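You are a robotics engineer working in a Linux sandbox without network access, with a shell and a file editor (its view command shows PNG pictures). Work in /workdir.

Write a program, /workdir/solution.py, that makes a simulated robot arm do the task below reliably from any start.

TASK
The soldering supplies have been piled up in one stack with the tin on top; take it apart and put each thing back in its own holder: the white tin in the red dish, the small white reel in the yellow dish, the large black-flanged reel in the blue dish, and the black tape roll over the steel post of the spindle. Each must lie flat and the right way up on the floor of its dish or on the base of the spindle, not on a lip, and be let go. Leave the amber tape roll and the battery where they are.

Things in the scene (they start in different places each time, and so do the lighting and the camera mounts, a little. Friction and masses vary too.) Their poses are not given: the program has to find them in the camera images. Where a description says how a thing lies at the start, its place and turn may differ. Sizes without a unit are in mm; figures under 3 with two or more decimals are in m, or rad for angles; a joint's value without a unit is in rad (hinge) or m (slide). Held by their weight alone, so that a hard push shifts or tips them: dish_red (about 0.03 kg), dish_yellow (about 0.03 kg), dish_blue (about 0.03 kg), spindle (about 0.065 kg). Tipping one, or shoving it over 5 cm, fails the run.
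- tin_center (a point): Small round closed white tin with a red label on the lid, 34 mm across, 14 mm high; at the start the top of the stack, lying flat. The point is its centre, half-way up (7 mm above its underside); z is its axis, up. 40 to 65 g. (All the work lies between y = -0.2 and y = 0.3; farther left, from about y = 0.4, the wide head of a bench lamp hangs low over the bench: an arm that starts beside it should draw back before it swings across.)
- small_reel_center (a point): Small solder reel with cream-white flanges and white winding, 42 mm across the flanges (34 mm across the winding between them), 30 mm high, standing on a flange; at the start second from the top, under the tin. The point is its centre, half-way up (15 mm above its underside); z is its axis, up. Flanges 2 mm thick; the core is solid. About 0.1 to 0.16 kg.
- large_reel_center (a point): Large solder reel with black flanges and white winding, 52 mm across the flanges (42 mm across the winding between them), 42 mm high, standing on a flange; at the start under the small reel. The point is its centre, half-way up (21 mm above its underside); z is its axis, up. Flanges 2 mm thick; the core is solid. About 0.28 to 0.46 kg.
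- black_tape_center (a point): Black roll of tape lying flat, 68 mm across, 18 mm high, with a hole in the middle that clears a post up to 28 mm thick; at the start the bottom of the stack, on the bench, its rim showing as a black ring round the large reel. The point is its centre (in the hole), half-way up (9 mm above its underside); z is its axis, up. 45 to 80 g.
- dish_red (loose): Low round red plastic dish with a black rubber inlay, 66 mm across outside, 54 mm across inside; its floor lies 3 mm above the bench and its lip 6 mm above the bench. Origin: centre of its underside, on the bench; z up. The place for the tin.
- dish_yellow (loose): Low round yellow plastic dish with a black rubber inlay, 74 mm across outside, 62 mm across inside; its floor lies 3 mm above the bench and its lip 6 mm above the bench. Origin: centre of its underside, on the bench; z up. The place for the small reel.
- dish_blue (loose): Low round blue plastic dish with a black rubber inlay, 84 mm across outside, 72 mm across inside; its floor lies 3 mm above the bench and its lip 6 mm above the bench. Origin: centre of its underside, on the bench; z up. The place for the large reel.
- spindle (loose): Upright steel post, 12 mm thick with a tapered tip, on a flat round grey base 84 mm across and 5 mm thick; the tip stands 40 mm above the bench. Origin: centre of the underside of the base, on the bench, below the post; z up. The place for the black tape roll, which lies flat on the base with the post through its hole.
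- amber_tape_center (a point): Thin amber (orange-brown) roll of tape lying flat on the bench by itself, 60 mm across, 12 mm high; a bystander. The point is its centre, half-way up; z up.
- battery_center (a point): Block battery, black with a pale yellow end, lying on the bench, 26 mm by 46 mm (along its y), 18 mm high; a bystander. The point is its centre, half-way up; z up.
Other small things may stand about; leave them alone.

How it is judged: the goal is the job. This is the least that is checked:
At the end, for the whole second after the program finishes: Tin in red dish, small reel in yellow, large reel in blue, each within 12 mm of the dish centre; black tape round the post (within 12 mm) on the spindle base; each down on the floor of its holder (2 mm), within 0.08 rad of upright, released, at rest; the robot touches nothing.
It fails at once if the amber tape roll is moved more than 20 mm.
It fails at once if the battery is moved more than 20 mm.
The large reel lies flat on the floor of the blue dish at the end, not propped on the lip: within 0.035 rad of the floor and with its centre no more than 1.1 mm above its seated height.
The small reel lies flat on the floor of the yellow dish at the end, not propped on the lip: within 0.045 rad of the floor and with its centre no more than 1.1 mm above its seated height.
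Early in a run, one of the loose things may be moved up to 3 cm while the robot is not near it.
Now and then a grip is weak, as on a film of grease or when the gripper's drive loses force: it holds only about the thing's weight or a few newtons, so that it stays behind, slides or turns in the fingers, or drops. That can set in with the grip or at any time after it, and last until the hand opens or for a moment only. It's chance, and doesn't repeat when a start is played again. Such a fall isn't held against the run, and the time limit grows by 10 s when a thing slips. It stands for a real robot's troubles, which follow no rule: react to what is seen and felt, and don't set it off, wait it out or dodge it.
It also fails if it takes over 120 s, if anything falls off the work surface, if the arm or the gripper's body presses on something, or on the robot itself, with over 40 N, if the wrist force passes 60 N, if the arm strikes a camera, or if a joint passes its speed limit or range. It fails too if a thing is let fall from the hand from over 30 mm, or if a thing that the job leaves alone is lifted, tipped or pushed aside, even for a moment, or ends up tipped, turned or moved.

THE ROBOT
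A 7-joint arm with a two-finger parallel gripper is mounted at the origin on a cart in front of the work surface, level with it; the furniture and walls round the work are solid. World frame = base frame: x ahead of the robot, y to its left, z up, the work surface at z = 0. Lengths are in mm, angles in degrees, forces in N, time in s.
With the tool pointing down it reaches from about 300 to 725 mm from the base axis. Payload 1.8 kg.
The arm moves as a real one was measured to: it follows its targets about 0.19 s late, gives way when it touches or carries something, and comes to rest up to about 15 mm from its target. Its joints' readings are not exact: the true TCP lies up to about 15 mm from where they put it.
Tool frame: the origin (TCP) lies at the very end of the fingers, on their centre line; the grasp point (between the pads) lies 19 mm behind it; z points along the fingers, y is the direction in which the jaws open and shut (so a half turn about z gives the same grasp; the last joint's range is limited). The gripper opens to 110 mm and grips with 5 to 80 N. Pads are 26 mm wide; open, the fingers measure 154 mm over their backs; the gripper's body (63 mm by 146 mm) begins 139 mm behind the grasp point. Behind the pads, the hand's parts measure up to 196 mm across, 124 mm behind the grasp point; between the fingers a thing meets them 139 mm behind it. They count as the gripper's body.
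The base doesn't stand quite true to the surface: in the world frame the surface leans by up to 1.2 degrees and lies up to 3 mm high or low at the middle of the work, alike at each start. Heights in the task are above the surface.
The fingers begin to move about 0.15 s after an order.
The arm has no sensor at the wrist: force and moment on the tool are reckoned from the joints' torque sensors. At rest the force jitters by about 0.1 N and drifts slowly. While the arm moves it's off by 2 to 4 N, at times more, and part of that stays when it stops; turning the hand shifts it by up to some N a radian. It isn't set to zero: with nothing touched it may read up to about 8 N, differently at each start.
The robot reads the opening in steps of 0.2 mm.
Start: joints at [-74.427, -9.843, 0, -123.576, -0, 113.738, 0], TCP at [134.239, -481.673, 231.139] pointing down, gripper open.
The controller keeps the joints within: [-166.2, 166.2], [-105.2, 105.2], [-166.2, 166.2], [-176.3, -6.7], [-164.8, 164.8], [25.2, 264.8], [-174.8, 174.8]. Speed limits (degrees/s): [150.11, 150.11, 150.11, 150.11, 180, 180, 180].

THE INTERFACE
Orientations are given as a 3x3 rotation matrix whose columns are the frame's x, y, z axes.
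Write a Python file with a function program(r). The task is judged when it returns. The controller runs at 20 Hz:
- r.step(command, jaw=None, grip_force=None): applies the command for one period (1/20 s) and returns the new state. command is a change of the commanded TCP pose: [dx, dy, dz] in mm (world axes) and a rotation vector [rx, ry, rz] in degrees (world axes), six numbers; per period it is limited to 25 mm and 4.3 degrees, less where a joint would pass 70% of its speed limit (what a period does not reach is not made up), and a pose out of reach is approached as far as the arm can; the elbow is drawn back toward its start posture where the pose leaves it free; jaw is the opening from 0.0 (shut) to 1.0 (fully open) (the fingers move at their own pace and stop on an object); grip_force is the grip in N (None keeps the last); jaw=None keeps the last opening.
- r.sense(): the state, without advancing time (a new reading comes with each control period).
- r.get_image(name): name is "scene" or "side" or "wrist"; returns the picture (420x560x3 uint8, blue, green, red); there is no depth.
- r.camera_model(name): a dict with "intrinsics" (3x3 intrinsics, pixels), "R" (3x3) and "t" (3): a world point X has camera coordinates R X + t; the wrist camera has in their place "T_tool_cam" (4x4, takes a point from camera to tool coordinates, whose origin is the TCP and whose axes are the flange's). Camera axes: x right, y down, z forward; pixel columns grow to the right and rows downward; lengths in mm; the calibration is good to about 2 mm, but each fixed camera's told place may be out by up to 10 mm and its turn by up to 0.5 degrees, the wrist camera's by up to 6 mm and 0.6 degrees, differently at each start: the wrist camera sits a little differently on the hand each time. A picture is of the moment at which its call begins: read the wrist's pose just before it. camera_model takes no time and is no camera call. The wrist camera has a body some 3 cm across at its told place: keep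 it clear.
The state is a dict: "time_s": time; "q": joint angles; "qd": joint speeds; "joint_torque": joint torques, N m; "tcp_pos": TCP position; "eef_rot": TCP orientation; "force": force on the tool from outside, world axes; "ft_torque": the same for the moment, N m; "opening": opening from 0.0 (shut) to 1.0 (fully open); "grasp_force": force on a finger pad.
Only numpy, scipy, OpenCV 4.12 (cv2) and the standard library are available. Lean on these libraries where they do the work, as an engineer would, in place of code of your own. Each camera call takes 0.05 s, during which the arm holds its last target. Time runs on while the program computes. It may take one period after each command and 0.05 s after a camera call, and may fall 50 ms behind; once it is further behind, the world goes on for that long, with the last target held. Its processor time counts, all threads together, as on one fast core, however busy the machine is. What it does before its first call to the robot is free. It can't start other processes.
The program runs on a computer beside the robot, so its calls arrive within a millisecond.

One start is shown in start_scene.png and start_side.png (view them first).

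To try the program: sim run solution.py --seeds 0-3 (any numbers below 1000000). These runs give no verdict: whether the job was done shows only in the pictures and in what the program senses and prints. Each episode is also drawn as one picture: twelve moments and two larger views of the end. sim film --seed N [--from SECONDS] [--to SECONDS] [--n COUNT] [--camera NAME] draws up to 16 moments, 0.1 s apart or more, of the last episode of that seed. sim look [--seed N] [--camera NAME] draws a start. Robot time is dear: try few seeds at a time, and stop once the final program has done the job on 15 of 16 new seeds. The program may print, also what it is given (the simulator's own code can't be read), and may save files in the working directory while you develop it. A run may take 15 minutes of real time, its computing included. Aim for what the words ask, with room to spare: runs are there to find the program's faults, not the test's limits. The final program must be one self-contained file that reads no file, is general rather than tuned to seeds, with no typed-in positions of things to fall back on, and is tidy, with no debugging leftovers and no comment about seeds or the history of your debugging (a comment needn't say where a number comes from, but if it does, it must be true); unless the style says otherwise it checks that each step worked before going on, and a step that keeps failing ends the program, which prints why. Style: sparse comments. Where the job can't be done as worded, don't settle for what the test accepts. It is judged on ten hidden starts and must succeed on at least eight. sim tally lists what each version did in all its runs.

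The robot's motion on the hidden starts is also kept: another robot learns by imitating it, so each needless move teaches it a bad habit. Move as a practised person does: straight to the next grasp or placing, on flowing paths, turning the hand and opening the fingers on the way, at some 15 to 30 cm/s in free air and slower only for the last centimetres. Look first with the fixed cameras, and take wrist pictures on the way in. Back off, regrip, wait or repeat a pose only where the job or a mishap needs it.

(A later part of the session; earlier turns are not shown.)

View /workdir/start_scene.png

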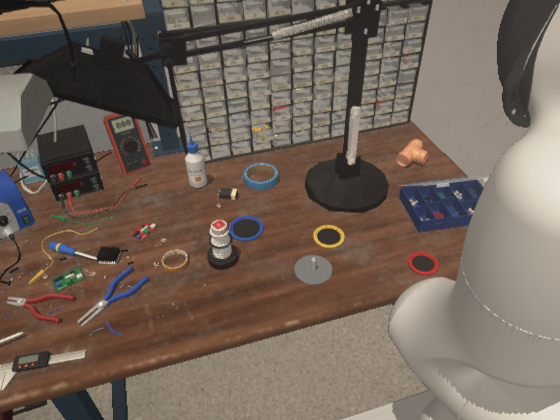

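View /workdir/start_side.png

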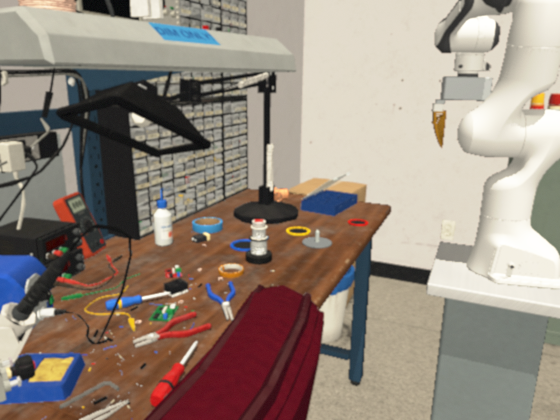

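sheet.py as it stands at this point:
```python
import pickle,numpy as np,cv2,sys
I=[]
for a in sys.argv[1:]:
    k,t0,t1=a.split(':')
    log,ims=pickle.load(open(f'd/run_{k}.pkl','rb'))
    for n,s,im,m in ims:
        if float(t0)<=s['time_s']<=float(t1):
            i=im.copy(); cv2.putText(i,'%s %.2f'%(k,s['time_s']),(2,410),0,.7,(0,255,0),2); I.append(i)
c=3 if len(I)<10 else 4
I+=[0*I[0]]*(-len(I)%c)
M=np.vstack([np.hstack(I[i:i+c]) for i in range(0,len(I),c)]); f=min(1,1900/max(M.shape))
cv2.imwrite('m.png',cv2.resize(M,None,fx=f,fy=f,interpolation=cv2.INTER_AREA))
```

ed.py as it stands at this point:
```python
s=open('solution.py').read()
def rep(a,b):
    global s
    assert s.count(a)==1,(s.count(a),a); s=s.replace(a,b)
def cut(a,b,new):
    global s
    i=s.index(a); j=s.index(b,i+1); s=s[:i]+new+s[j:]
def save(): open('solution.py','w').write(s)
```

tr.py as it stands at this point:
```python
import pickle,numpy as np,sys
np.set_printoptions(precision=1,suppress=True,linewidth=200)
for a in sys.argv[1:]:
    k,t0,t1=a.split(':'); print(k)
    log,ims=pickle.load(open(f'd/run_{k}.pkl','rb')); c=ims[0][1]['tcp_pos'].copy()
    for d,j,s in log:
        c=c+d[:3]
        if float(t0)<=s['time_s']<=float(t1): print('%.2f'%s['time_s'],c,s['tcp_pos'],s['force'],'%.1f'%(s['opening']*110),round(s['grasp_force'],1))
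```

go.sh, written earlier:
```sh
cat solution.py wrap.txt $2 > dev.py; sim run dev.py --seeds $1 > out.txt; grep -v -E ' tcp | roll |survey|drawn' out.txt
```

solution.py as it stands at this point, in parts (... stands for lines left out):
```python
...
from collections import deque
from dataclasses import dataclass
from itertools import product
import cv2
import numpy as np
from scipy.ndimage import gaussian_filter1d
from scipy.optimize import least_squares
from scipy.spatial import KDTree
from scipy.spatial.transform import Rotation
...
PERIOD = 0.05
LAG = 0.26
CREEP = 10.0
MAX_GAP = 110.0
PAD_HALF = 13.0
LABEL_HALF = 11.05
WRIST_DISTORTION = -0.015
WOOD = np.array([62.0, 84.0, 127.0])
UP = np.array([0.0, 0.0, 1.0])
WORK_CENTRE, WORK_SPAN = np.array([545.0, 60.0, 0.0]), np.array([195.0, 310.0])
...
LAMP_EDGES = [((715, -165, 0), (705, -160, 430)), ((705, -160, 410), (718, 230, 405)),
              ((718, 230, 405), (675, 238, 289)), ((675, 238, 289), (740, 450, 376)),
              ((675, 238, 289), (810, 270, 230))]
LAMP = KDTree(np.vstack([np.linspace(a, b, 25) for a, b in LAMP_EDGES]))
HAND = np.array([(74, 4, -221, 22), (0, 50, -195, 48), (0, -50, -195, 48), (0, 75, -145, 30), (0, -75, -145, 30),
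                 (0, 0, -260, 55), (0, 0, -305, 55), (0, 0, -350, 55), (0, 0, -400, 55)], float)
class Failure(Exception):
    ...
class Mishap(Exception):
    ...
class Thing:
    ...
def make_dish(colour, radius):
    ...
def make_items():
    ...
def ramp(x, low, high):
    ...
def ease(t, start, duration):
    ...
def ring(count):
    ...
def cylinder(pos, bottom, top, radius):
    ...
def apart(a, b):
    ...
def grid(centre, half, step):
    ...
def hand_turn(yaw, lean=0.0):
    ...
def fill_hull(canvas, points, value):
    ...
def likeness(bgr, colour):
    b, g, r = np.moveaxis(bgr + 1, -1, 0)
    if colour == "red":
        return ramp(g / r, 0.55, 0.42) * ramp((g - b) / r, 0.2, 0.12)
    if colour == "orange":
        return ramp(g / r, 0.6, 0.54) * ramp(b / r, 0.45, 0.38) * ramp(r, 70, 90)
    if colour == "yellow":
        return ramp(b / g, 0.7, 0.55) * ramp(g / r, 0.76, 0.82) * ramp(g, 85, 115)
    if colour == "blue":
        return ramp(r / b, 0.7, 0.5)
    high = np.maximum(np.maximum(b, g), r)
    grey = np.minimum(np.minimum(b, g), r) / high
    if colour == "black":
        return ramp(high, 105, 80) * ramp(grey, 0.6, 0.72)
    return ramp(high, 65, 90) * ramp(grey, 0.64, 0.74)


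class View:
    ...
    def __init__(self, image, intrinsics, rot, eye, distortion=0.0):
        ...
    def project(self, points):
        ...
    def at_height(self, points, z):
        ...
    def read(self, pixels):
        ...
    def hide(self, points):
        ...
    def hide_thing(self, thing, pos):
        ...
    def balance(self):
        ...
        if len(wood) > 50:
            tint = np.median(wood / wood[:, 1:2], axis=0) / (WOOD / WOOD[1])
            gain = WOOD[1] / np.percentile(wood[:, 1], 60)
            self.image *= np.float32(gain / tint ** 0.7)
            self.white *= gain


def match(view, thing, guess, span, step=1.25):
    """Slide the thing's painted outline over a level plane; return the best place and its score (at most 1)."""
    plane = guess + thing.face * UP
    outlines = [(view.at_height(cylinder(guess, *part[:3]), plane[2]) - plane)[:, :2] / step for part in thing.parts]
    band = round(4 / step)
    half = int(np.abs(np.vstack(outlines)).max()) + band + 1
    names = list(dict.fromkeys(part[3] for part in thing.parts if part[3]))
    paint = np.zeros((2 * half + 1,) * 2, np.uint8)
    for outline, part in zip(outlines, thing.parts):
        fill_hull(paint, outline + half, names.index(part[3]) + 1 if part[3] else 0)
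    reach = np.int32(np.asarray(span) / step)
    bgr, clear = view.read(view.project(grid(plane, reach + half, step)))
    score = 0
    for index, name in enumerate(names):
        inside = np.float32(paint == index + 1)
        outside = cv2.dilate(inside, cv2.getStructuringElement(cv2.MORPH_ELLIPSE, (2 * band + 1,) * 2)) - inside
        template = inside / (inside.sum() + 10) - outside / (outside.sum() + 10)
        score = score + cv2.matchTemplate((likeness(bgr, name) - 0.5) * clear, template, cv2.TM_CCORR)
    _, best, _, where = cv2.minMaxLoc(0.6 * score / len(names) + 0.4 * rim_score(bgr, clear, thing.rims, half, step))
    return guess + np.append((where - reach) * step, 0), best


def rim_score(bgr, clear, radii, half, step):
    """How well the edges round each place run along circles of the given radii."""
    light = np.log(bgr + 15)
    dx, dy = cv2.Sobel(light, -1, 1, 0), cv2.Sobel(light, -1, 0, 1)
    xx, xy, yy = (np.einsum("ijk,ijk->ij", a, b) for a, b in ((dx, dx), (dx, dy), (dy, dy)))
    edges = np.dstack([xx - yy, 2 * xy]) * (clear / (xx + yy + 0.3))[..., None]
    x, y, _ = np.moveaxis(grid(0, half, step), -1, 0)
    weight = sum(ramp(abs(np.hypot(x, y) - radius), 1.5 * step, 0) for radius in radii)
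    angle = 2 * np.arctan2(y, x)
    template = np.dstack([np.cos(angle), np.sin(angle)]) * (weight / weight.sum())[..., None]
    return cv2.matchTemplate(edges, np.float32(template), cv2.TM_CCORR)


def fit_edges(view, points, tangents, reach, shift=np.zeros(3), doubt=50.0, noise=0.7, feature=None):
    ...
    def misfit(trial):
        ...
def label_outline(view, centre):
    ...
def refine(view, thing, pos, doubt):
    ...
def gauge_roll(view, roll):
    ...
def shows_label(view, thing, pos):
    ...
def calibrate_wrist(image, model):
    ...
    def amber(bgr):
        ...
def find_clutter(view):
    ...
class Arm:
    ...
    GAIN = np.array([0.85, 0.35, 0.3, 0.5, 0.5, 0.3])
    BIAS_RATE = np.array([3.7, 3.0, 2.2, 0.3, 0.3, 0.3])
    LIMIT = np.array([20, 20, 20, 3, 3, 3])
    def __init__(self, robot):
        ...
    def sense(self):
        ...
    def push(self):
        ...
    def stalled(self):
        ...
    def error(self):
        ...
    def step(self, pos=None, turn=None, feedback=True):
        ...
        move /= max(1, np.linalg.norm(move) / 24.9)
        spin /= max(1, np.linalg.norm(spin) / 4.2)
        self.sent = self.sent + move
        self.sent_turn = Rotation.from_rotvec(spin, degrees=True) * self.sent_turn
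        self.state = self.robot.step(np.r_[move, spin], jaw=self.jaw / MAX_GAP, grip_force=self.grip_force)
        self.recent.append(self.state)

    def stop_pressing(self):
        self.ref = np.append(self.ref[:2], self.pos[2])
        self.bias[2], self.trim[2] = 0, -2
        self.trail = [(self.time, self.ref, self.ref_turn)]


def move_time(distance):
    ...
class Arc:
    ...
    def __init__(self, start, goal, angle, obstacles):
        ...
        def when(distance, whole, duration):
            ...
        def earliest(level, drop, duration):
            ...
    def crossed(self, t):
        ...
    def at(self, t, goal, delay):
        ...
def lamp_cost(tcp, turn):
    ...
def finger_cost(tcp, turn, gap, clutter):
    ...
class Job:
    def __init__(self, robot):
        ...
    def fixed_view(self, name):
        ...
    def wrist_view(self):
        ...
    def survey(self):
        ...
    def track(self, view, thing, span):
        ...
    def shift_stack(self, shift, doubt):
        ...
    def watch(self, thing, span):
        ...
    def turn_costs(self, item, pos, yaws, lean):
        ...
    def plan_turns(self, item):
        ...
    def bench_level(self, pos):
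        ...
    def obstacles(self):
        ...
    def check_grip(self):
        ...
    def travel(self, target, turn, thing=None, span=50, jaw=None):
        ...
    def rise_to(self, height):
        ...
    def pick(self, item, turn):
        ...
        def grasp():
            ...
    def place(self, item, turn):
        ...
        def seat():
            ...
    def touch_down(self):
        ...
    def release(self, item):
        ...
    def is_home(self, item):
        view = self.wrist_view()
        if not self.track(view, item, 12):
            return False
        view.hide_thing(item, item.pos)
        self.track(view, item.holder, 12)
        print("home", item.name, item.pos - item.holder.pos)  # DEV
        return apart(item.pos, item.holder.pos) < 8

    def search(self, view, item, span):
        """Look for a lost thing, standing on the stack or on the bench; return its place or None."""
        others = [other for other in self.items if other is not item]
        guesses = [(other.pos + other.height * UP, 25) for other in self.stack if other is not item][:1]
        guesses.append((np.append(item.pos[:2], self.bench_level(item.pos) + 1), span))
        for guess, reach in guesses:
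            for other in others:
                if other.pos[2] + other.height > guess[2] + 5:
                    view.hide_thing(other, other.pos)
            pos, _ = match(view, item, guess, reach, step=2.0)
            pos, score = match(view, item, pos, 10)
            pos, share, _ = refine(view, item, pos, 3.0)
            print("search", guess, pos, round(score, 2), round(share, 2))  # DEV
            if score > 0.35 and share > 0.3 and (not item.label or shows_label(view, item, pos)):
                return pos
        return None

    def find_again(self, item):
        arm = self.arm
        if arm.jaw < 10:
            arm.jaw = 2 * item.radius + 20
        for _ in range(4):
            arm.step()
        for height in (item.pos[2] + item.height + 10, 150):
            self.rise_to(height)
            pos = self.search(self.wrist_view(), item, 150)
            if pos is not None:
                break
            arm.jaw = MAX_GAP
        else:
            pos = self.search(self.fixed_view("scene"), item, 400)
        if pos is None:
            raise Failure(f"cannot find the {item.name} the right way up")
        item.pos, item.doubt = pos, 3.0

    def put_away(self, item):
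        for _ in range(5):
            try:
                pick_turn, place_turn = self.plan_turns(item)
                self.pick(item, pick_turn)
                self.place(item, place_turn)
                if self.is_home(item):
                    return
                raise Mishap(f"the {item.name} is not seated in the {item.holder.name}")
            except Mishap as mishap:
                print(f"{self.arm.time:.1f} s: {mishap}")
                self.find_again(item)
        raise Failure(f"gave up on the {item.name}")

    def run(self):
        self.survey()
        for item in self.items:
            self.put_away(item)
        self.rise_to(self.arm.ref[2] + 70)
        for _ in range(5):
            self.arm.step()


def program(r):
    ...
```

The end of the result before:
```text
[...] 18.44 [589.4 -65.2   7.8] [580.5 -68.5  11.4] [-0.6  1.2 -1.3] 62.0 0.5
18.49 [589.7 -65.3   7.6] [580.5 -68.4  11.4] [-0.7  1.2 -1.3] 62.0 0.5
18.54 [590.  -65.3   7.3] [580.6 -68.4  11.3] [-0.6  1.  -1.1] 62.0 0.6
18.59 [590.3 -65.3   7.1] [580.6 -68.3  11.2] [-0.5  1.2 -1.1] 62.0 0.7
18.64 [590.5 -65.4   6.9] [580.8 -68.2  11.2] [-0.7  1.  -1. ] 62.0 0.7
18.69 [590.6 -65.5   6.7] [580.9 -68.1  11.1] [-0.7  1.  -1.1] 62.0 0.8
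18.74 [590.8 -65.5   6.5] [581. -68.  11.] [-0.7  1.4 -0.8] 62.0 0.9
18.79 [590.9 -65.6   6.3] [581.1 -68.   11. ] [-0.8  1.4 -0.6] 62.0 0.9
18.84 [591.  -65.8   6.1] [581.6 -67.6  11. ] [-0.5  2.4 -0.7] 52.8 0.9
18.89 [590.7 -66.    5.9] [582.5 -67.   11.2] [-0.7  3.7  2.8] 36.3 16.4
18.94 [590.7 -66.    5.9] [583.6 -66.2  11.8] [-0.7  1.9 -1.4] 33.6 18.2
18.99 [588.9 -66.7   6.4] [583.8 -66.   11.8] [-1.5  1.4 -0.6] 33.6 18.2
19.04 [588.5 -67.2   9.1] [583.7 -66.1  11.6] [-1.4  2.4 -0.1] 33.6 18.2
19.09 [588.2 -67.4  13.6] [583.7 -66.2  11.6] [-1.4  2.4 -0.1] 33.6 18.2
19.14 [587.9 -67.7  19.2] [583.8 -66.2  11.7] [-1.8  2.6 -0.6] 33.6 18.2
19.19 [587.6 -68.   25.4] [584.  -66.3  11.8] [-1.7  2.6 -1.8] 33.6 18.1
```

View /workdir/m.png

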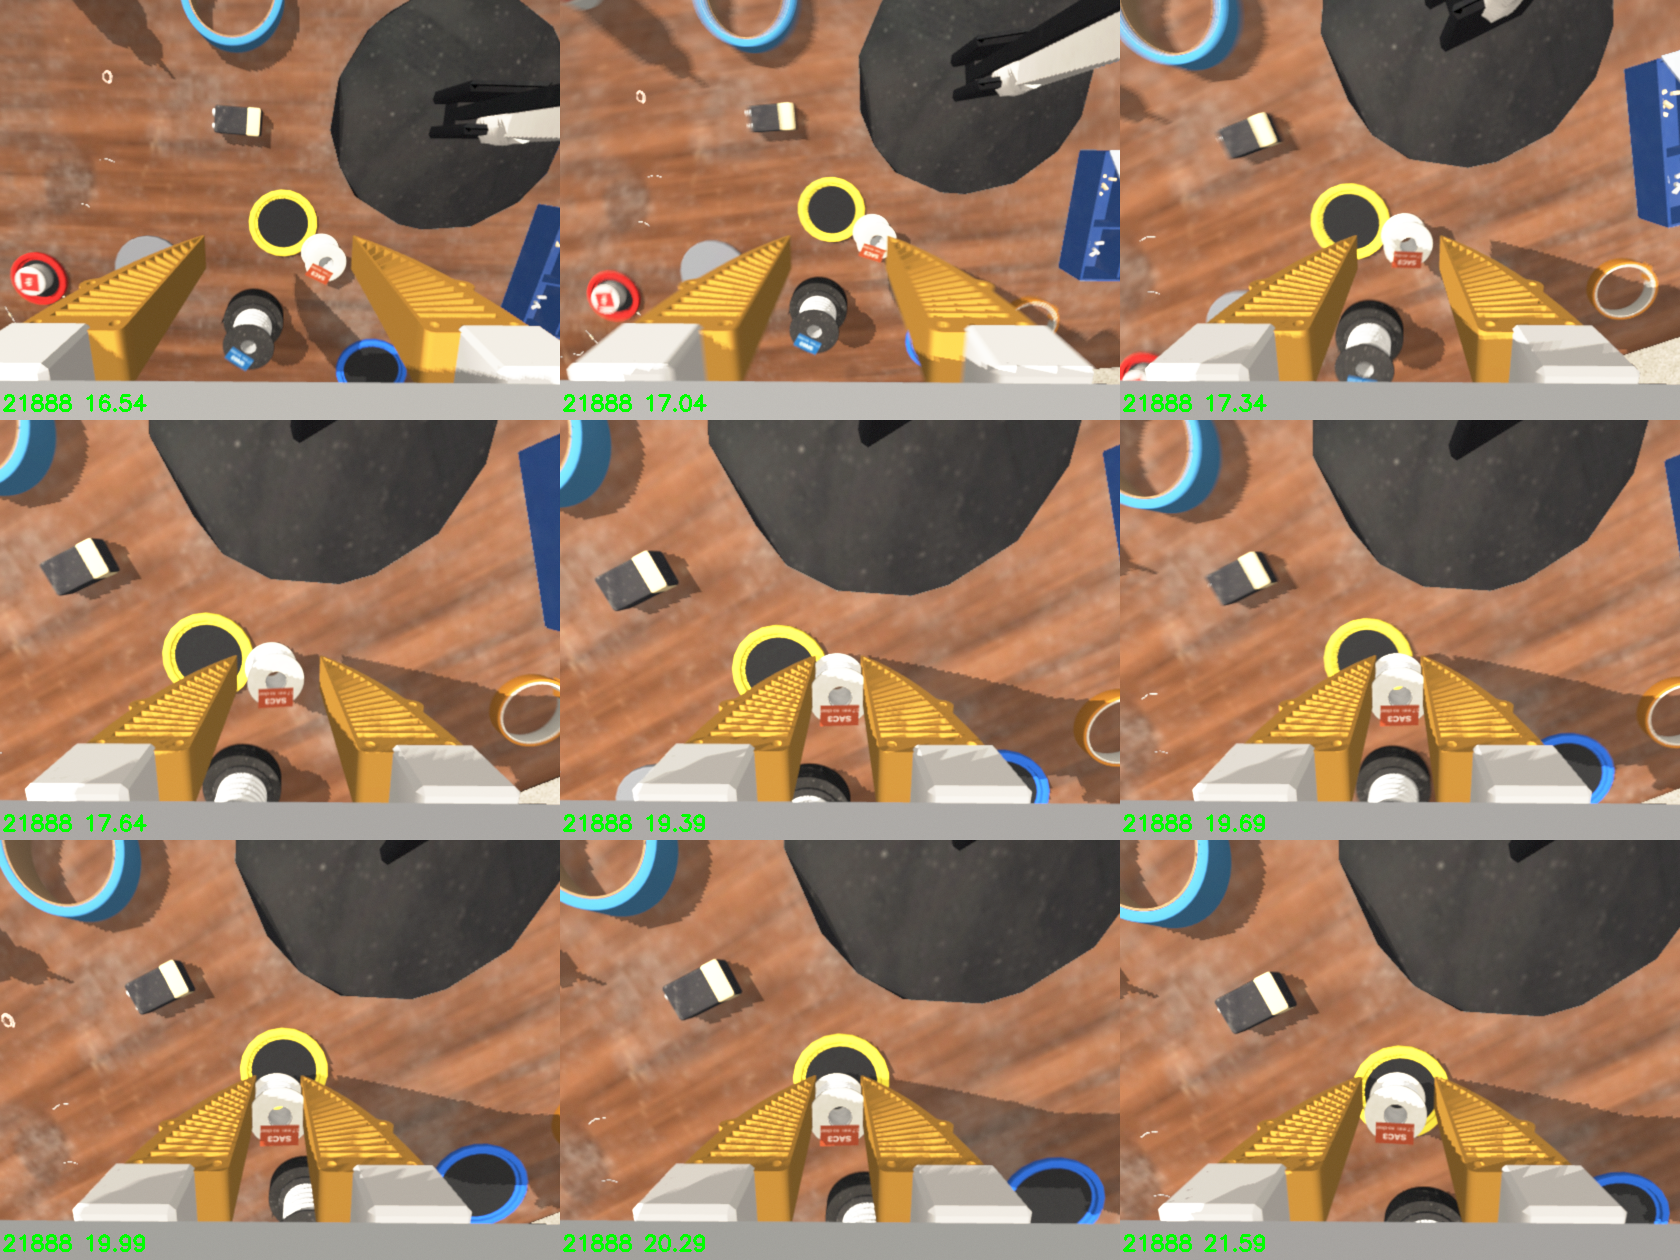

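```bash
cd /workdir; python3 sheet.py 20098:14.3:17 23535:15.9:19 15572:24.9:28
```

View /workdir/m.png

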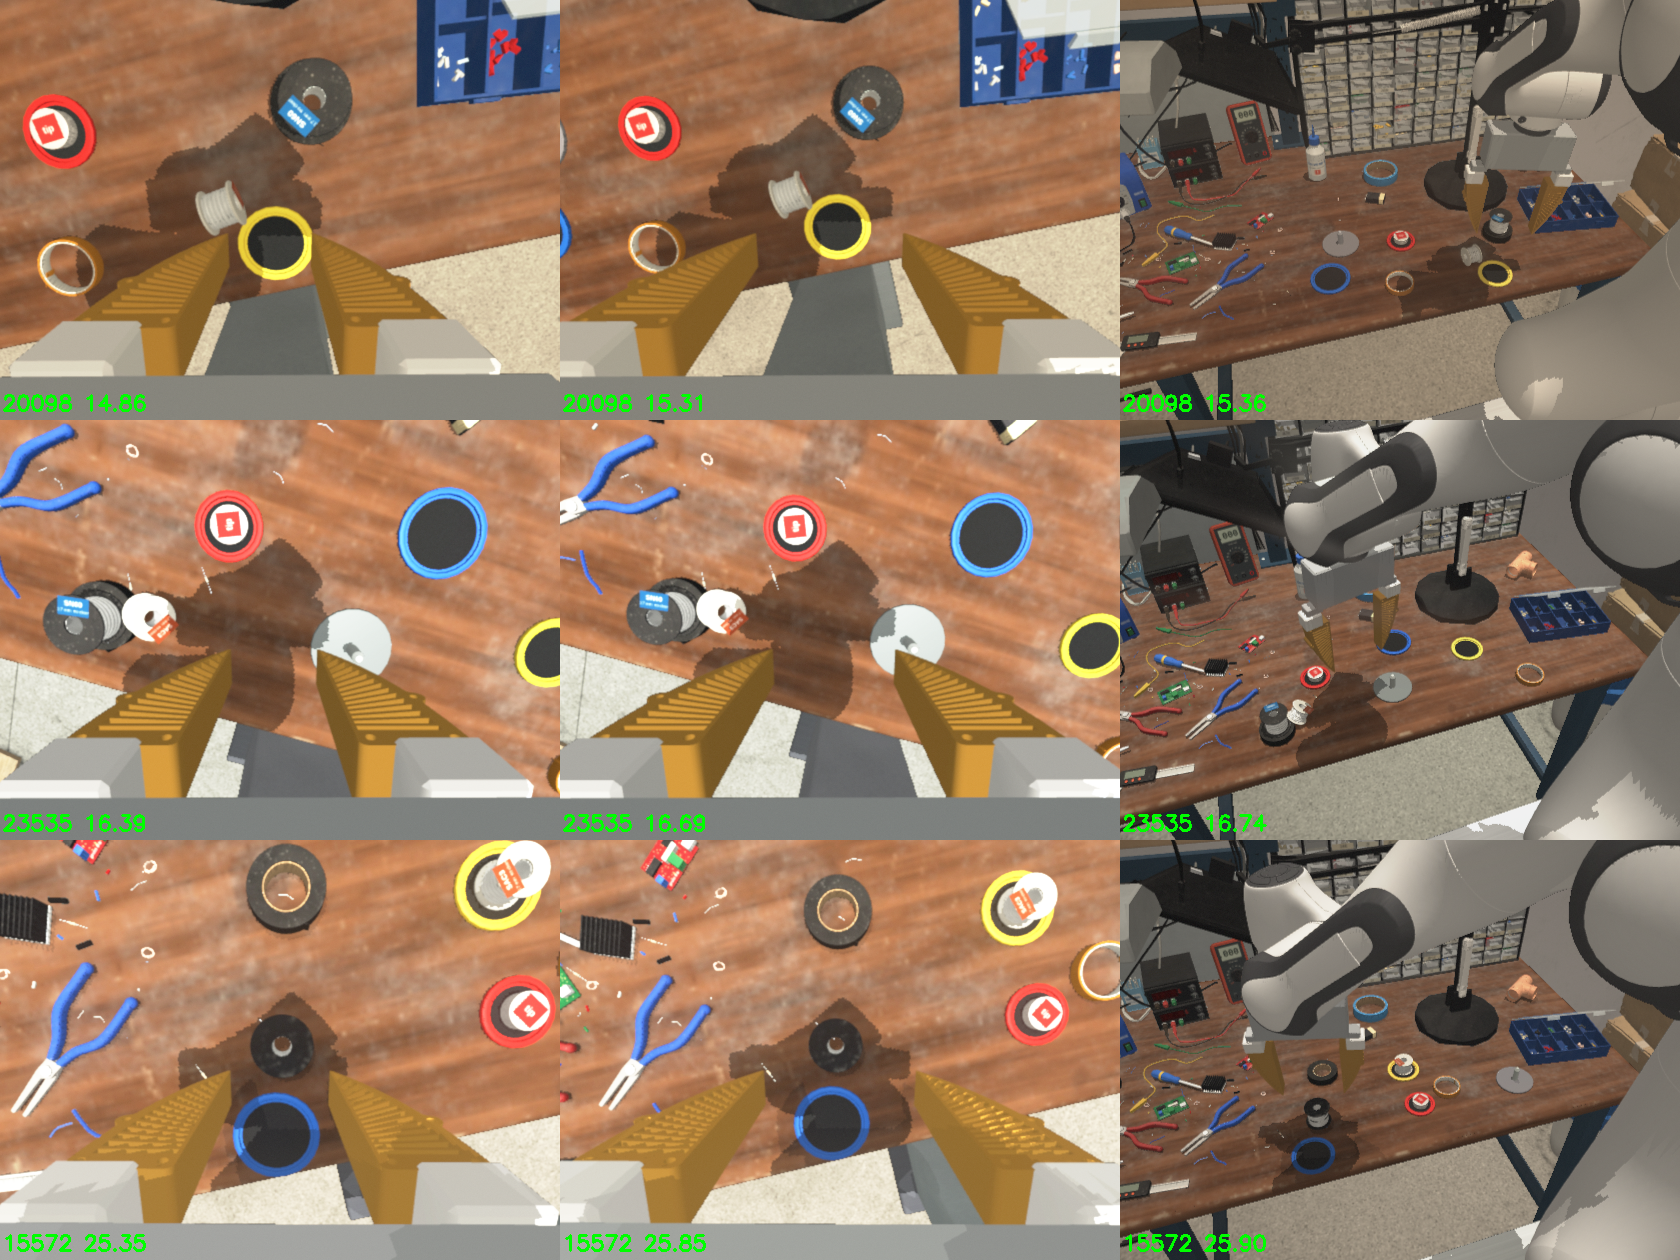

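```bash
cd /workdir; cp d/run_20098.pkl d/lying.pkl; cp d/run_23535.pkl d/beside.pkl; cp d/run_15572.pkl d/flipped.pkl; python3 - <<'E'
from ed import *
rep("return ramp(g / r, 0.6, 0.54) * ramp(b / r, 0.45, 0.38) * ramp(r, 70, 90)","return ramp(g / r, 0.63, 0.57) * ramp(b / r, 0.5, 0.42) * ramp(r, 70, 90)")
rep("apart(item.pos, item.holder.pos) < 8","apart(item.pos, item.holder.pos) < 6.5")
cut("    def search(self","    def put_away",'''    def search(self, view, item, span):
        """Look for a lost thing, standing on the stack or on the bench; return its place or None."""
        guesses = [(top.pos + top.height * UP, 25) for top in self.stack[:1]]
        guesses += 3 * [(np.append(item.pos[:2], self.bench_level(item.pos) + 1), span)]
        for guess, reach in guesses:
            others = [other for other in self.items if other is not item and other.pos[2] + other.height > guess[2] + 5]
            pos, _ = match(view, item, guess, reach, step=2.5, taken=others)
            pos, score = match(view, item, pos, 10)
            pos, share, _ = refine(view, item, pos, 3.0)
            print("search", guess, pos, round(score, 2), round(share, 2))  # DEV
            if score > 0.35 and share > 0.3 and (not item.label or shows_label(view, item, pos)):
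                return pos
            if reach == span:
                view.hide_thing(item, pos)
        return None

    def look_over(self, pos):
        """Go to where the wrist camera sees round a place, short of the lamp."""
        spot = np.clip(pos - (30, 0, 0), (380, -200, 140), (550, 280, 140))
        self.travel(lambda: spot, hand_turn(0), jaw=MAX_GAP)
        self.arm.wait(0.25)

    def find_again(self, item):
        arm = self.arm
        if item in self.stack:
            self.stack.remove(item)
        arm.jaw = max(arm.jaw, 2 * item.radius + 14)
        arm.wait(0.25)
        self.rise_to(item.pos[2] + item.height + 10)
        pos = self.search(self.wrist_view(), item, 150)
        if pos is None:
            self.look_over(item.pos)
            pos = self.search(self.wrist_view(), item, 250)
        if pos is None:
            raise Failure(f"cannot find the {item.name} the right way up")
        item.pos, item.doubt = pos, 3.0
        if any(apart(other.holder.pos, pos) < other.holder.radius + item.radius + 20 for other in self.items):
            item.grip_height = max(7.5, item.height - 11)

''')
rep("def match(view, thing, guess, span, step=1.25):","def match(view, thing, guess, span, step=1.25, taken=()):")
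cut("    _, best, _, where =","def rim_score",'''    score = 0.6 * score / len(names) + 0.4 * rim_score(bgr, clear, thing.rims, half, step)
    places = grid(guess, reach, step)
    for other in taken:
        score[apart(places, other.pos) < other.radius + thing.radius / 2] = 0
    best = np.unravel_index(score.argmax(), score.shape)
    return places[best], score[best]


''')
rep("    def stop_pressing",'''    def wait(self, seconds):
        for _ in range(round(seconds / PERIOD)):
            self.step()

    def stop_pressing''')
rep('''        self.rise_to(self.arm.ref[2] + 70)
        for _ in range(5):
            self.arm.step()''','''        self.rise_to(self.arm.ref[2] + 50)
        self.arm.wait(0.3)''')
save()
E
sh go.sh 100-111 | grep -v -E '^ +(grip|down) '; grep -E '^ +down ' out.txt | awk -F'[][]' '{printf "%s|%s ;",$2,$5} NR%4==0{print ""}'
```

```text
seed 100: ran (30.24 s, 0.14 s of it while the program computed)
  peaks (forces smoothed over 0.04 s; joint_speed as a share of its limit): {'wrist_N': 4.47, 'joint_speed': 0.37}
    key 19108
    home tin [0.7 0.5 3.6]
    home small reel [-0.4 -0.4  2.5]
    retry place [-0.   0.1  7.8] -0.21007581599922265
    bump [-3.9 -1.6  3.8] 6.9
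    home large reel [-5.8  1.6  3.8]
    bump [-0.7  0.5  1.5] 6.9
    home black tape [-0.7 -0.7  5.4]
seed 101: ran (32.13 s, 0.08 s of it while the program computed)
  peaks (forces smoothed over 0.04 s; joint_speed as a share of its limit): {'wrist_N': 5.87, 'joint_speed': 0.27}
    key 25814
    home tin [0.6 0.2 3.2]
    home small reel [1.4 0.5 2.9]
    home large reel [-0.1  0.5  2.2]
    home black tape [2.6 1.1 4.9]
seed 102: ran (27.05 s, 0.1 s of it while the program computed)
  peaks (forces smoothed over 0.04 s; joint_speed as a share of its limit): {'wrist_N': 6.54, 'joint_speed': 0.37}
    key 33938
    home tin [0.1 0.5 3.5]
    bump [ 0.6 -0.3  1.2] 10.3
    home small reel [0.7 0.7 4.4]
    home large reel [1.3 1.2 0.5]
    home black tape [ 3.7 -2.1  5. ]
seed 103: ran (27.44 s, 0.09 s of it while the program computed)
  peaks (forces smoothed over 0.04 s; joint_speed as a share of its limit): {'wrist_N': 6.73, 'joint_speed': 0.41}
    key 14759
    home tin [1.2 0.6 2.8]
    bump [-3.3  0.9  4.2] 7.8
    home small reel [-3.8  0.   2.7]
    home large reel [ 1.8 -0.   2.2]
    home black tape [ 0.6 -0.9  5. ]
seed 104: ran (27.37 s, 0.07 s of it while the program computed)
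  peaks (forces smoothed over 0.04 s; joint_speed as a share of its limit): {'wrist_N': 4.56, 'joint_speed': 0.31}
    key 35498
    home tin [0.6 0.1 5.3]
    home small reel [-0.8 -0.2  3. ]
    home large reel [ 1.9 -0.1  2.8]
    home black tape [ 0.4 -0.6  4.5]
seed 105: ran (30.48 s, 0.08 s of it while the program computed)
  peaks (forces smoothed over 0.04 s; joint_speed as a share of its limit): {'wrist_N': 5.42, 'joint_speed': 0.37}
    key 16125
    home tin [1.2 0.1 2. ]
    home small reel [-1.   1.2  2.7]
    home large reel [0.3 0.2 2.7]
    home black tape [2.5 1.  4.8]
seed 106: ran (27.13 s, 0.08 s of it while the program computed)
  peaks (forces smoothed over 0.04 s; joint_speed as a share of its limit): {'wrist_N': 5.22, 'joint_speed': 0.35}
    key 27412
    home tin [-1.4 -1.   3. ]
    home small reel [ 3.8 -0.8  3.1]
    home large reel [-0.8 -1.9  2.2]
    home black tape [ 1.1 -0.2  4.6]
seed 107: ran (23.94 s, 0.09 s of it while the program computed)
  peaks (forces smoothed over 0.04 s; joint_speed as a share of its limit): {'wrist_N': 4.62, 'joint_speed': 0.36}
    key 23349
    home tin [-0.5  0.5  3. ]
    home small reel [-1.5  0.8  2.8]
    home large reel [-2.6 -0.4  2.3]
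    home black tape [0.7 0.2 5. ]
seed 108: ran (33.36 s, 0.16 s of it while the program computed)
  peaks (forces smoothed over 0.04 s; joint_speed as a share of its limit): {'wrist_N': 8.35, 'joint_speed': 0.32}
    key 20486
    home tin [ 1.6 -1.5  7.1]
    home small reel [-10.5   0.1   3.2]
    13.9 s: the small reel is not seated in the yellow dish
    search [580.3 -61.   69. ] [564.4 -28.6  69.2] 0.26 0.29
    search [438.3  62.4   1.2] [439.9  61.9   1.3] 0.52 0.65
       label area 187
    home small reel [6.  0.9 2.6]
    home large reel [ 0.7 -0.4  2.3]
    home black tape [ 0.9 -0.8  4.8]
seed 109: ran (30.18 s, 0.08 s of it while the program computed)
  peaks (forces smoothed over 0.04 s; joint_speed as a share of its limit): {'wrist_N': 4.58, 'joint_speed': 0.27}
    key 32925
    5.5 s: the tin slipped from the fingers
    search [491.8 205.4  95.4] [495.6 199.8  95.2] 0.53 0.96
       label area 364
    home tin [ 0.7 -0.   0.8]
    home small reel [2.1 1.2 3. ]
    home large reel [0.5 1.2 2.4]
    home black tape [ 1.1 -1.3  5.2]
seed 110: ran (25.43 s, 0.08 s of it while the program computed)
  peaks (forces smoothed over 0.04 s; joint_speed as a share of its limit): {'wrist_N': 4.56, 'joint_speed': 0.36}
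    key 32469
    home tin [ 0.6 -2.2  3.7]
    home small reel [-1.9  2.3  2.2]
    home large reel [0.6 0.3 1.4]
    home black tape [-0.4 -1.4  4.6]
seed 111: ran (29.23 s, 0.08 s of it while the program computed)
  peaks (forces smoothed over 0.04 s; joint_speed as a share of its limit): {'wrist_N': 12.1, 'joint_speed': 0.52}
    key 40631
    home tin [0.  1.1 3.2]
    home small reel [ 0. -1.  3.]
    home large reel [-0.2 -0.8  3.5]
    home black tape [ 3.9 -3.8  4.9]
12 run
 0.8  0.  -1.6| 6.2 ; 0.4 -0.   1.8| 4.5 ;-3.9 -1.6  6.8| 6.9 ;-0.3 -0.   4.4| 6.9 ;
 0.8 -0.2  1.3| 5.2 ; 0.9  0.7 -0.5| 6.6 ;-0.   0.2 -0.7| 6.6 ; 0.1  1.2 -3.3| 8.9 ;
-0.4  0.4  0.3| 5.8 ; 0.7 -0.3  4.1| 10.3 ; 0.5  0.6 -3.9| 5.8 ; 0.5 -1.2 -5.4| 6.7 ;
 2.1 -0.3 -4.2| 2.1 ;-3.3  0.7  6.7| 7.8 ; 1.  -0.   0.9| 4.3 ;-0.4 -0.4  1.9| 2.7 ;
0.2 0.2 3.5| 1.8 ;-1.2  0.3 -0.2| 4.3 ;-0.5 -0.2 -8.1| 5.7 ;-0.4  0.1  0.4| 6.8 ;
 1.  -0.3 -1.1| 6.6 ; 0.4  0.7 -1.3| 6.4 ;-0.   0.4  0.5| 1.9 ; 1.2  1.1 -1.8| 8.1 ;
-1.4 -0.3  2. | 1.7 ; 0.8 -0.   1. | 1.9 ;-1.6 -1.9  1.3| 4.4 ;0.9 0.6 0.4| 3.1 ;
0.4 0.  4.1| 2.6 ;1.4 0.7 4.3| 4.6 ;-0.8  0.2  4.8| 2.2 ;0.5 0.4 1.8| 4.7 ;
 2.2 -1.6  6.8| 2.9 ; 0.3  0.5 14.8| 2.2 ; 2.8  0.4 -6.8| 1.6 ; 0.3 -0.7 -1.1| 5.5 ;
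 1.4 -0.7  1.9| 2.1 ; 0.3 -0.  -3.1| 4.4 ; 1.4 -0.  -2.2| 6.3 ; 0.3  0.3 -2.3| 3.9 ;
 0.7 -0.5  0.4| 5.2 ; 0.6 -2.5  3.2| 5.9 ;-3.7 -0.1  2.8| 4.4 ; 0.3  0.6 -1.8| 5.8 ;
-0.5 -0.8  1.5| 5.1 ;0.3 0.  5.2| 5.0 ; 0.4 -0.8  2.9| 2.2 ; 0.4 -0.4  0.6| 2.6 ;
-0.8  0.1 -1.9| 5.2 ;
```

```bash
cd /workdir; cp out.txt out100.txt; for s in 100 108; do awk "/^seed $s:/{f=1;next} /^seed/{f=0} f" out.txt | cut -c1-125 | awk '/plan black/{exit} 1' | grep -E 'plan|grip|down|home|bump|retry|] tin|] small|] large|roll'; done; python3 sheet.py 20486:9:14 20486:15.5:21; python3 tr.py 20486:9.5:13.8 | awk 'NR%2'
```

View /workdir/m.png

```text
    plan tin [ 92.7 -45.  -30.    8. ]
      2.99 tcp [527.8 -49.9 156.8] tin [648.5  67.8  90. ] 0.49 [648.   66.9  92.7] 0.59 8.4
      3.29 tcp [576.7  -2.3 148.4] tin [646.   66.9  92.7] 0.49 [645.8  68.2  91.6] 0.73 8.0
      3.59 tcp [613.4  38.6 140.5] tin [645.8  64.2  91.6] 0.3 [645.3  65.5  90.7] 0.33 6.6
         roll 0.0 6.6
      3.89 tcp [635.3  60.1 134.8] tin [641.3  67.5  90.7] 0.52 [641.8  66.1  94.3] 0.98 4.1
         roll 0.0 4.1
      4.19 tcp [640.8  65.1 121.5] tin [641.8  66.1  94.3] 0.53 [640.6  65.5  95.2] 1.0 3.3
         roll 0.0 3.3
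    grip 5.49 11 [-0.7  0.4  0.7] [640.6  65.5  95.2] 30.9 15
    down 8.29 [ 0.8  0.  -1.6] [516.6  69.6   5.8] 6.2
      8.54 tcp [518.8  69.1  13.4] tin [517.3  69.6   8.8] 0.77 [517.3  70.    9.4] 1.0 2.8
    home tin [0.7 0.5 3.6]
    plan small reel [ 35.7 -15.  -15.    4. ]
      9.04 tcp [524.5  68.1  27.8] small reel [641.8  68.   65.2] 0.52 [642.   67.3  67.2] 0.56 2.9
      9.34 tcp [549.   65.2  89.9] small reel [645.3  66.3  65.2] 0.53 [645.3  67.2  65.5] 0.6 3.2
      9.64 tcp [603.3  64.4 131.7] small reel [644.1  64.8  65.2] 0.6 [643.1  64.9  65.8] 0.78 2.7
      9.94 tcp [645.6  63.7 109.7] small reel [640.6  64.9  65.2] 0.61 [639.9  65.2  64.2] 0.68 2.5
      10.24 tcp [643.6  63.7  88.9] small reel [640.1  65.2  65.2] 0.62 [638.6  65.8  63.9] 0.68 2.2
    grip 10.94 1 [-0.2  0.6 -0.1] [638.9  65.7  65.2] 35.6 18
    down 13.74 [ 0.4 -0.   1.8] [ 421.9 -140.8    6.5] 4.5
      13.99 tcp [ 422.8 -140.9   16.3] small reel [ 422.2 -140.8    9.5] 0.59 [ 421.3 -140.4    9.6] 0.57 2.2
    home small reel [-0.4 -0.4  2.5]
    plan large reel [35.6 15.  15.   4. ]
      15.19 tcp [516.3 -47.2  97. ] large reel [645.6  65.5  23.2] 0.45 [645.3  65.6  23.3] 0.5 4.1
      15.49 tcp [580.5  11.1  90.6] large reel [642.9  65.7  23.2] 0.39 [642.4  65.5  21.7] 0.45 2.8
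      15.79 tcp [626.8  56.2  88.2] large reel [641.2  65.2  23.2] 0.45 [641.1  65.7  21.9] 0.45 2.5
      16.09 tcp [638.9  67.7  70.8] large reel [640.   64.5  23.2] 0.51 [640.2  64.7  24.1] 0.56 2.1
      16.39 tcp [640.2  66.2  44.6] large reel [640.   65.9  23.2] 0.54 [639.7  65.3  22.2] 0.62 1.7
    grip 16.89 0 [-1.5 -0.2 -1.7] [639.9  65.3  23.2] 44.2 28
    retry place [-0.   0.1  7.8] -0.21007581599922265
    bump [-3.9 -1.6  3.8] 6.9
    down 22.79 [-3.9 -1.6  6.8] [453.8 181.2   0. ] 6.9
      23.09 tcp [455.6 182.4  23.6] large reel [447.2 183.4   3. ] 0.57 [448.  182.9   3.8] 0.54 2.0
    home large reel [-5.8  1.6  3.8]
    plan tin [8.2 0.  0.  0. ]
      2.39 tcp [ 449.  -162.6  160.1] tin [584.2 -61.5  90. ] 0.61 [583.1 -63.1  92.5] 1.0 8.6
      2.69 tcp [ 501.5 -116.7  150.4] tin [581.1 -63.1  92.5] 0.58 [581.1 -62.5  92.9] 1.0 7.0
      2.99 tcp [550.9 -85.  142.4] tin [579.1 -62.5  92.9] 0.51 [579.5 -61.7  92.4] 0.98 5.6
         roll 4.2 3.3
      3.29 tcp [574.5 -63.4 132.4] tin [580.2 -62.2  96.6] 0.53 [580.5 -61.5  99.2] 1.0 1.3
         roll -0.3 1.2
      3.59 tcp [576.7 -61.2 114. ] tin [580.4 -61.5  98.9] 0.57 [580.4 -61.   99.2] 1.0 0.9
         roll -0.2 0.9
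    grip 4.14 0 [-0.1  0.7  0.2] [580.3 -61.   99. ] 30.9 15
    down 6.39 [ 2.2 -1.6  6.8] [646.7 114.4  -1. ] 2.9
      6.64 tcp [649.3 112.2  14. ] tin [647.6 112.8   2. ] 0.76 [648.3 112.8   6. ] 1.0 0.9
    home tin [ 1.6 -1.5  7.1]
    plan small reel [0.5 0.  0.  0. ]
      7.29 tcp [650.2  92.2  60.2] small reel [591.6 -49.8  69. ] 0.1
      7.49 tcp [635.1  47.3 102.9] small reel [590.3 -49.8  69. ] 0.09
      7.69 tcp [611.6  -3.4 119.9] small reel [590.3 -53.5  69. ] 0.25
      7.89 tcp [589.2 -40.5 117.2] small reel [580.3 -62.3  69. ] 0.49 [580.  -62.3  68.9] 0.49 1.4
      8.19 tcp [582.6 -62.9 114.3] small reel [580.  -62.3  69. ] 0.68 [580.9 -62.5  68.7] 0.81 1.3
      8.49 tcp [577.1 -62.   97.6] small reel [579.7 -62.5  69. ] 0.66 [580.7 -62.1  68.6] 0.81 1.2
    grip 9.19 1 [ 1.8 -0.6  0.4] [580.8 -62.1  69. ] 35.6 18
    down 13.69 [ 0.3  0.5 14.8] [448.8  62.2  -5. ] 2.2
      13.94 tcp [448.1  62.8  15.6] small reel [437.8  61.5  -2. ] 0.44 [438.3  62.4  -1.8] 0.57 1.3
    home small reel [-10.5   0.1   3.2]
    plan small reel [0.6 0.  0.  0. ]
      15.04 tcp [445.8  60.8  43.5] small reel [441.2  60.6   1.3] 0.53 [441.3  60.8   2. ] 0.68 2.4
      15.34 tcp [442.4  60.8  53.1] small reel [441.3  59.6   2. ] 0.53 [441.9  60.6   2.5] 0.7 2.1
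      15.64 tcp [434.7  59.3  41.9] small reel [441.9  60.6   2.5] 0.54 [441.8  60.7   2.9] 0.63 2.0
      15.94 tcp [436.7  60.   27.3] small reel [441.8  60.7   2.9] 0.56 [441.4  61.    3.1] 0.63 1.9
    grip 16.49 2 [ 0.8  0.  -0.8] [441.4  61.    3.1] 35.6 18
    down 19.24 [ 2.8  0.4 -6.8] [424.9  53.1   5.6] 1.6
      19.49 tcp [427.1  53.6  21.3] small reel [430.1  53.5   8.6] 0.64 [430.9  54.    8.2] 0.67 1.7
    home small reel [6.  0.9 2.6]
    plan large reel [1.5 0.  0.  0. ]
      20.24 tcp [449.5  39.2  78.3] large reel [579.1 -63.5  27. ] 0.57 [579.9 -63.8  27.3] 0.55 3.5
      20.54 tcp [498.6  -5.3 101. ] large reel [580.  -62.6  27. ] 0.38 [579.8 -63.1  26.9] 0.54 2.4
      20.84 tcp [557.9 -51.6  90.8] large reel [579.8 -61.9  27. ] 0.49 [579.8 -61.7  26.5] 0.69 1.3
      21.14 tcp [576.4 -64.7  71.8] large reel [579.9 -61.7  27. ] 0.53 [580.4 -61.8  26.8] 0.68 1.2
      21.44 tcp [578.3 -62.2  47.9] large reel [579.2 -61.8  27. ] 0.56 [580.1 -61.2  26.5] 0.75 1.1
    grip 21.94 1 [ 0.6  0.1 -0.6] [580.2 -61.2  27. ] 44.4 28
    down 24.94 [ 0.3 -0.7 -1.1] [ 425.8 -126.2   11.3] 5.5
      25.24 tcp [ 427.5 -127.2   27.1] large reel [ 426.  -126.9   14.3] 0.55 [ 426.5 -126.7   13.7] 0.69 1.1
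    home large reel [ 0.7 -0.4  2.3]
20486
9.59 [577.9 -54.6 110. ] [586.  -62.6  80.2] [ 1.6  2.7 -7.5] 35.6 18.0
9.69 [563.2 -44.2 113.2] [586.7 -62.7  87.9] [ 1.7  2.6 -8.7] 35.6 18.0
9.79 [546.4 -29.4 110.8] [583.1 -60.5  96.8] [ 3.1  1.  -8.4] 35.6 18.0
9.89 [524.7 -11.3 102.7] [575.5 -52.1 102.8] [ 5.  -0.6 -6. ] 35.6 18.0
10.04 [499.3  11.5  87.9] [548.2 -26.7  99.8] [ 4.6  1.6 -5.5] 35.6 18.0
10.14 [481.5  28.4  75.9] [528.5  -7.6  92. ] [ 5.2  1.3 -5. ] 35.6 18.0
10.29 [462.6  45.5  63.4] [500.2  19.5  74.5] [ 2.5  1.4 -6.8] 35.6 18.0
10.44 [449.8  58.4  54.5] [474.3  39.8  58.1] [ 2.8  1.9 -6.5] 35.6 18.0
10.54 [446.9  63.   51.5] [460.9  49.1  50.3] [ 2.1  1.9 -6.6] 35.6 18.0
10.69 [447.3  64.5  50.7] [449.3  57.6  43.9] [ 1.9  2.5 -6.3] 35.6 18.0
10.84 [447.3  65.6  49.6] [446.7  59.6  42.9] [ 2.5  2.1 -6.4] 35.6 18.0
10.94 [447.3  66.4  49.8] [447.3  59.7  43.5] [ 2.6  1.8 -6.1] 35.6 18.0
11.09 [446.4  67.   47.8] [447.7  59.9  43.6] [ 2.7  1.9 -6.3] 35.6 18.0
11.24 [446.2  67.3  45.4] [447.4  60.9  43.3] [ 2.7  2.3 -5.9] 35.6 18.0
11.34 [446.4  67.4  45. ] [447.1  61.7  42.9] [ 2.8  2.3 -5.9] 35.6 18.0
11.49 [446.9  67.2  41.9] [446.4  62.2  41.9] [ 2.5  2.2 -5.1] 35.6 18.0
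11.64 [447.6  67.3  38.6] [446.   61.9  40.9] [ 2.6  1.9 -5.1] 35.6 18.0
11.74 [448.2  67.5  37.7] [445.9  61.6  40.4] [ 2.4  2.2 -4.8] 35.6 18.0
11.89 [448.4  67.7  33.4] [446.   61.7  38.9] [ 2.1  2.2 -4.6] 35.6 18.0
12.04 [448.5  67.7  29.8] [446.3  62.2  36. ] [ 2.1  2.5 -4.5] 35.6 18.0
12.14 [448.7  67.5  29.2] [446.3  62.5  33.8] [ 2.4  2.6 -4.3] 35.6 18.0
12.29 [448.8  67.3  25.9] [446.4  62.7  30.3] [ 2.3  2.7 -3.7] 35.6 18.0
12.44 [448.8  67.1  23.1] [446.6  62.7  27.4] [ 2.4  3.  -4.3] 35.6 18.0
12.54 [448.9  67.   22.8] [446.8  62.6  25.9] [ 2.2  3.2 -3.9] 35.6 18.0
12.69 [448.8  66.8  19.7] [446.8  62.7  23.6] [ 2.6  2.8 -4.3] 35.6 18.0
12.84 [448.8  66.7  17.2] [446.8  62.7  21.3] [ 2.5  3.3 -4.4] 35.6 18.0
12.94 [449.   66.5  17. ] [446.8  62.7  19.9] [ 2.3  3.1 -4.2] 35.6 18.0
13.09 [449.   66.4  14.6] [446.8  62.7  17.8] [ 2.4  2.5 -4.8] 35.6 18.0
13.24 [448.9  66.3  12.9] [447.   62.7  17. ] [1.  2.2 0.2] 35.6 18.0
13.34 [448.8  66.1  12.1] [447.1  62.7  17. ] [1.1 2.6 0.4] 35.6 18.0
13.49 [448.7  66.    9.6] [447.1  62.7  17. ] [0.9 2.6 0.4] 35.6 18.0
13.64 [448.5  65.8   7.8] [447.2  62.7  16.9] [0.1 2.7 2.5] 35.6 18.0
13.74 [448.5  65.7   7.1] [447.3  62.7  16.9] [-0.1  2.8  3.3] 35.6 18.0
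```

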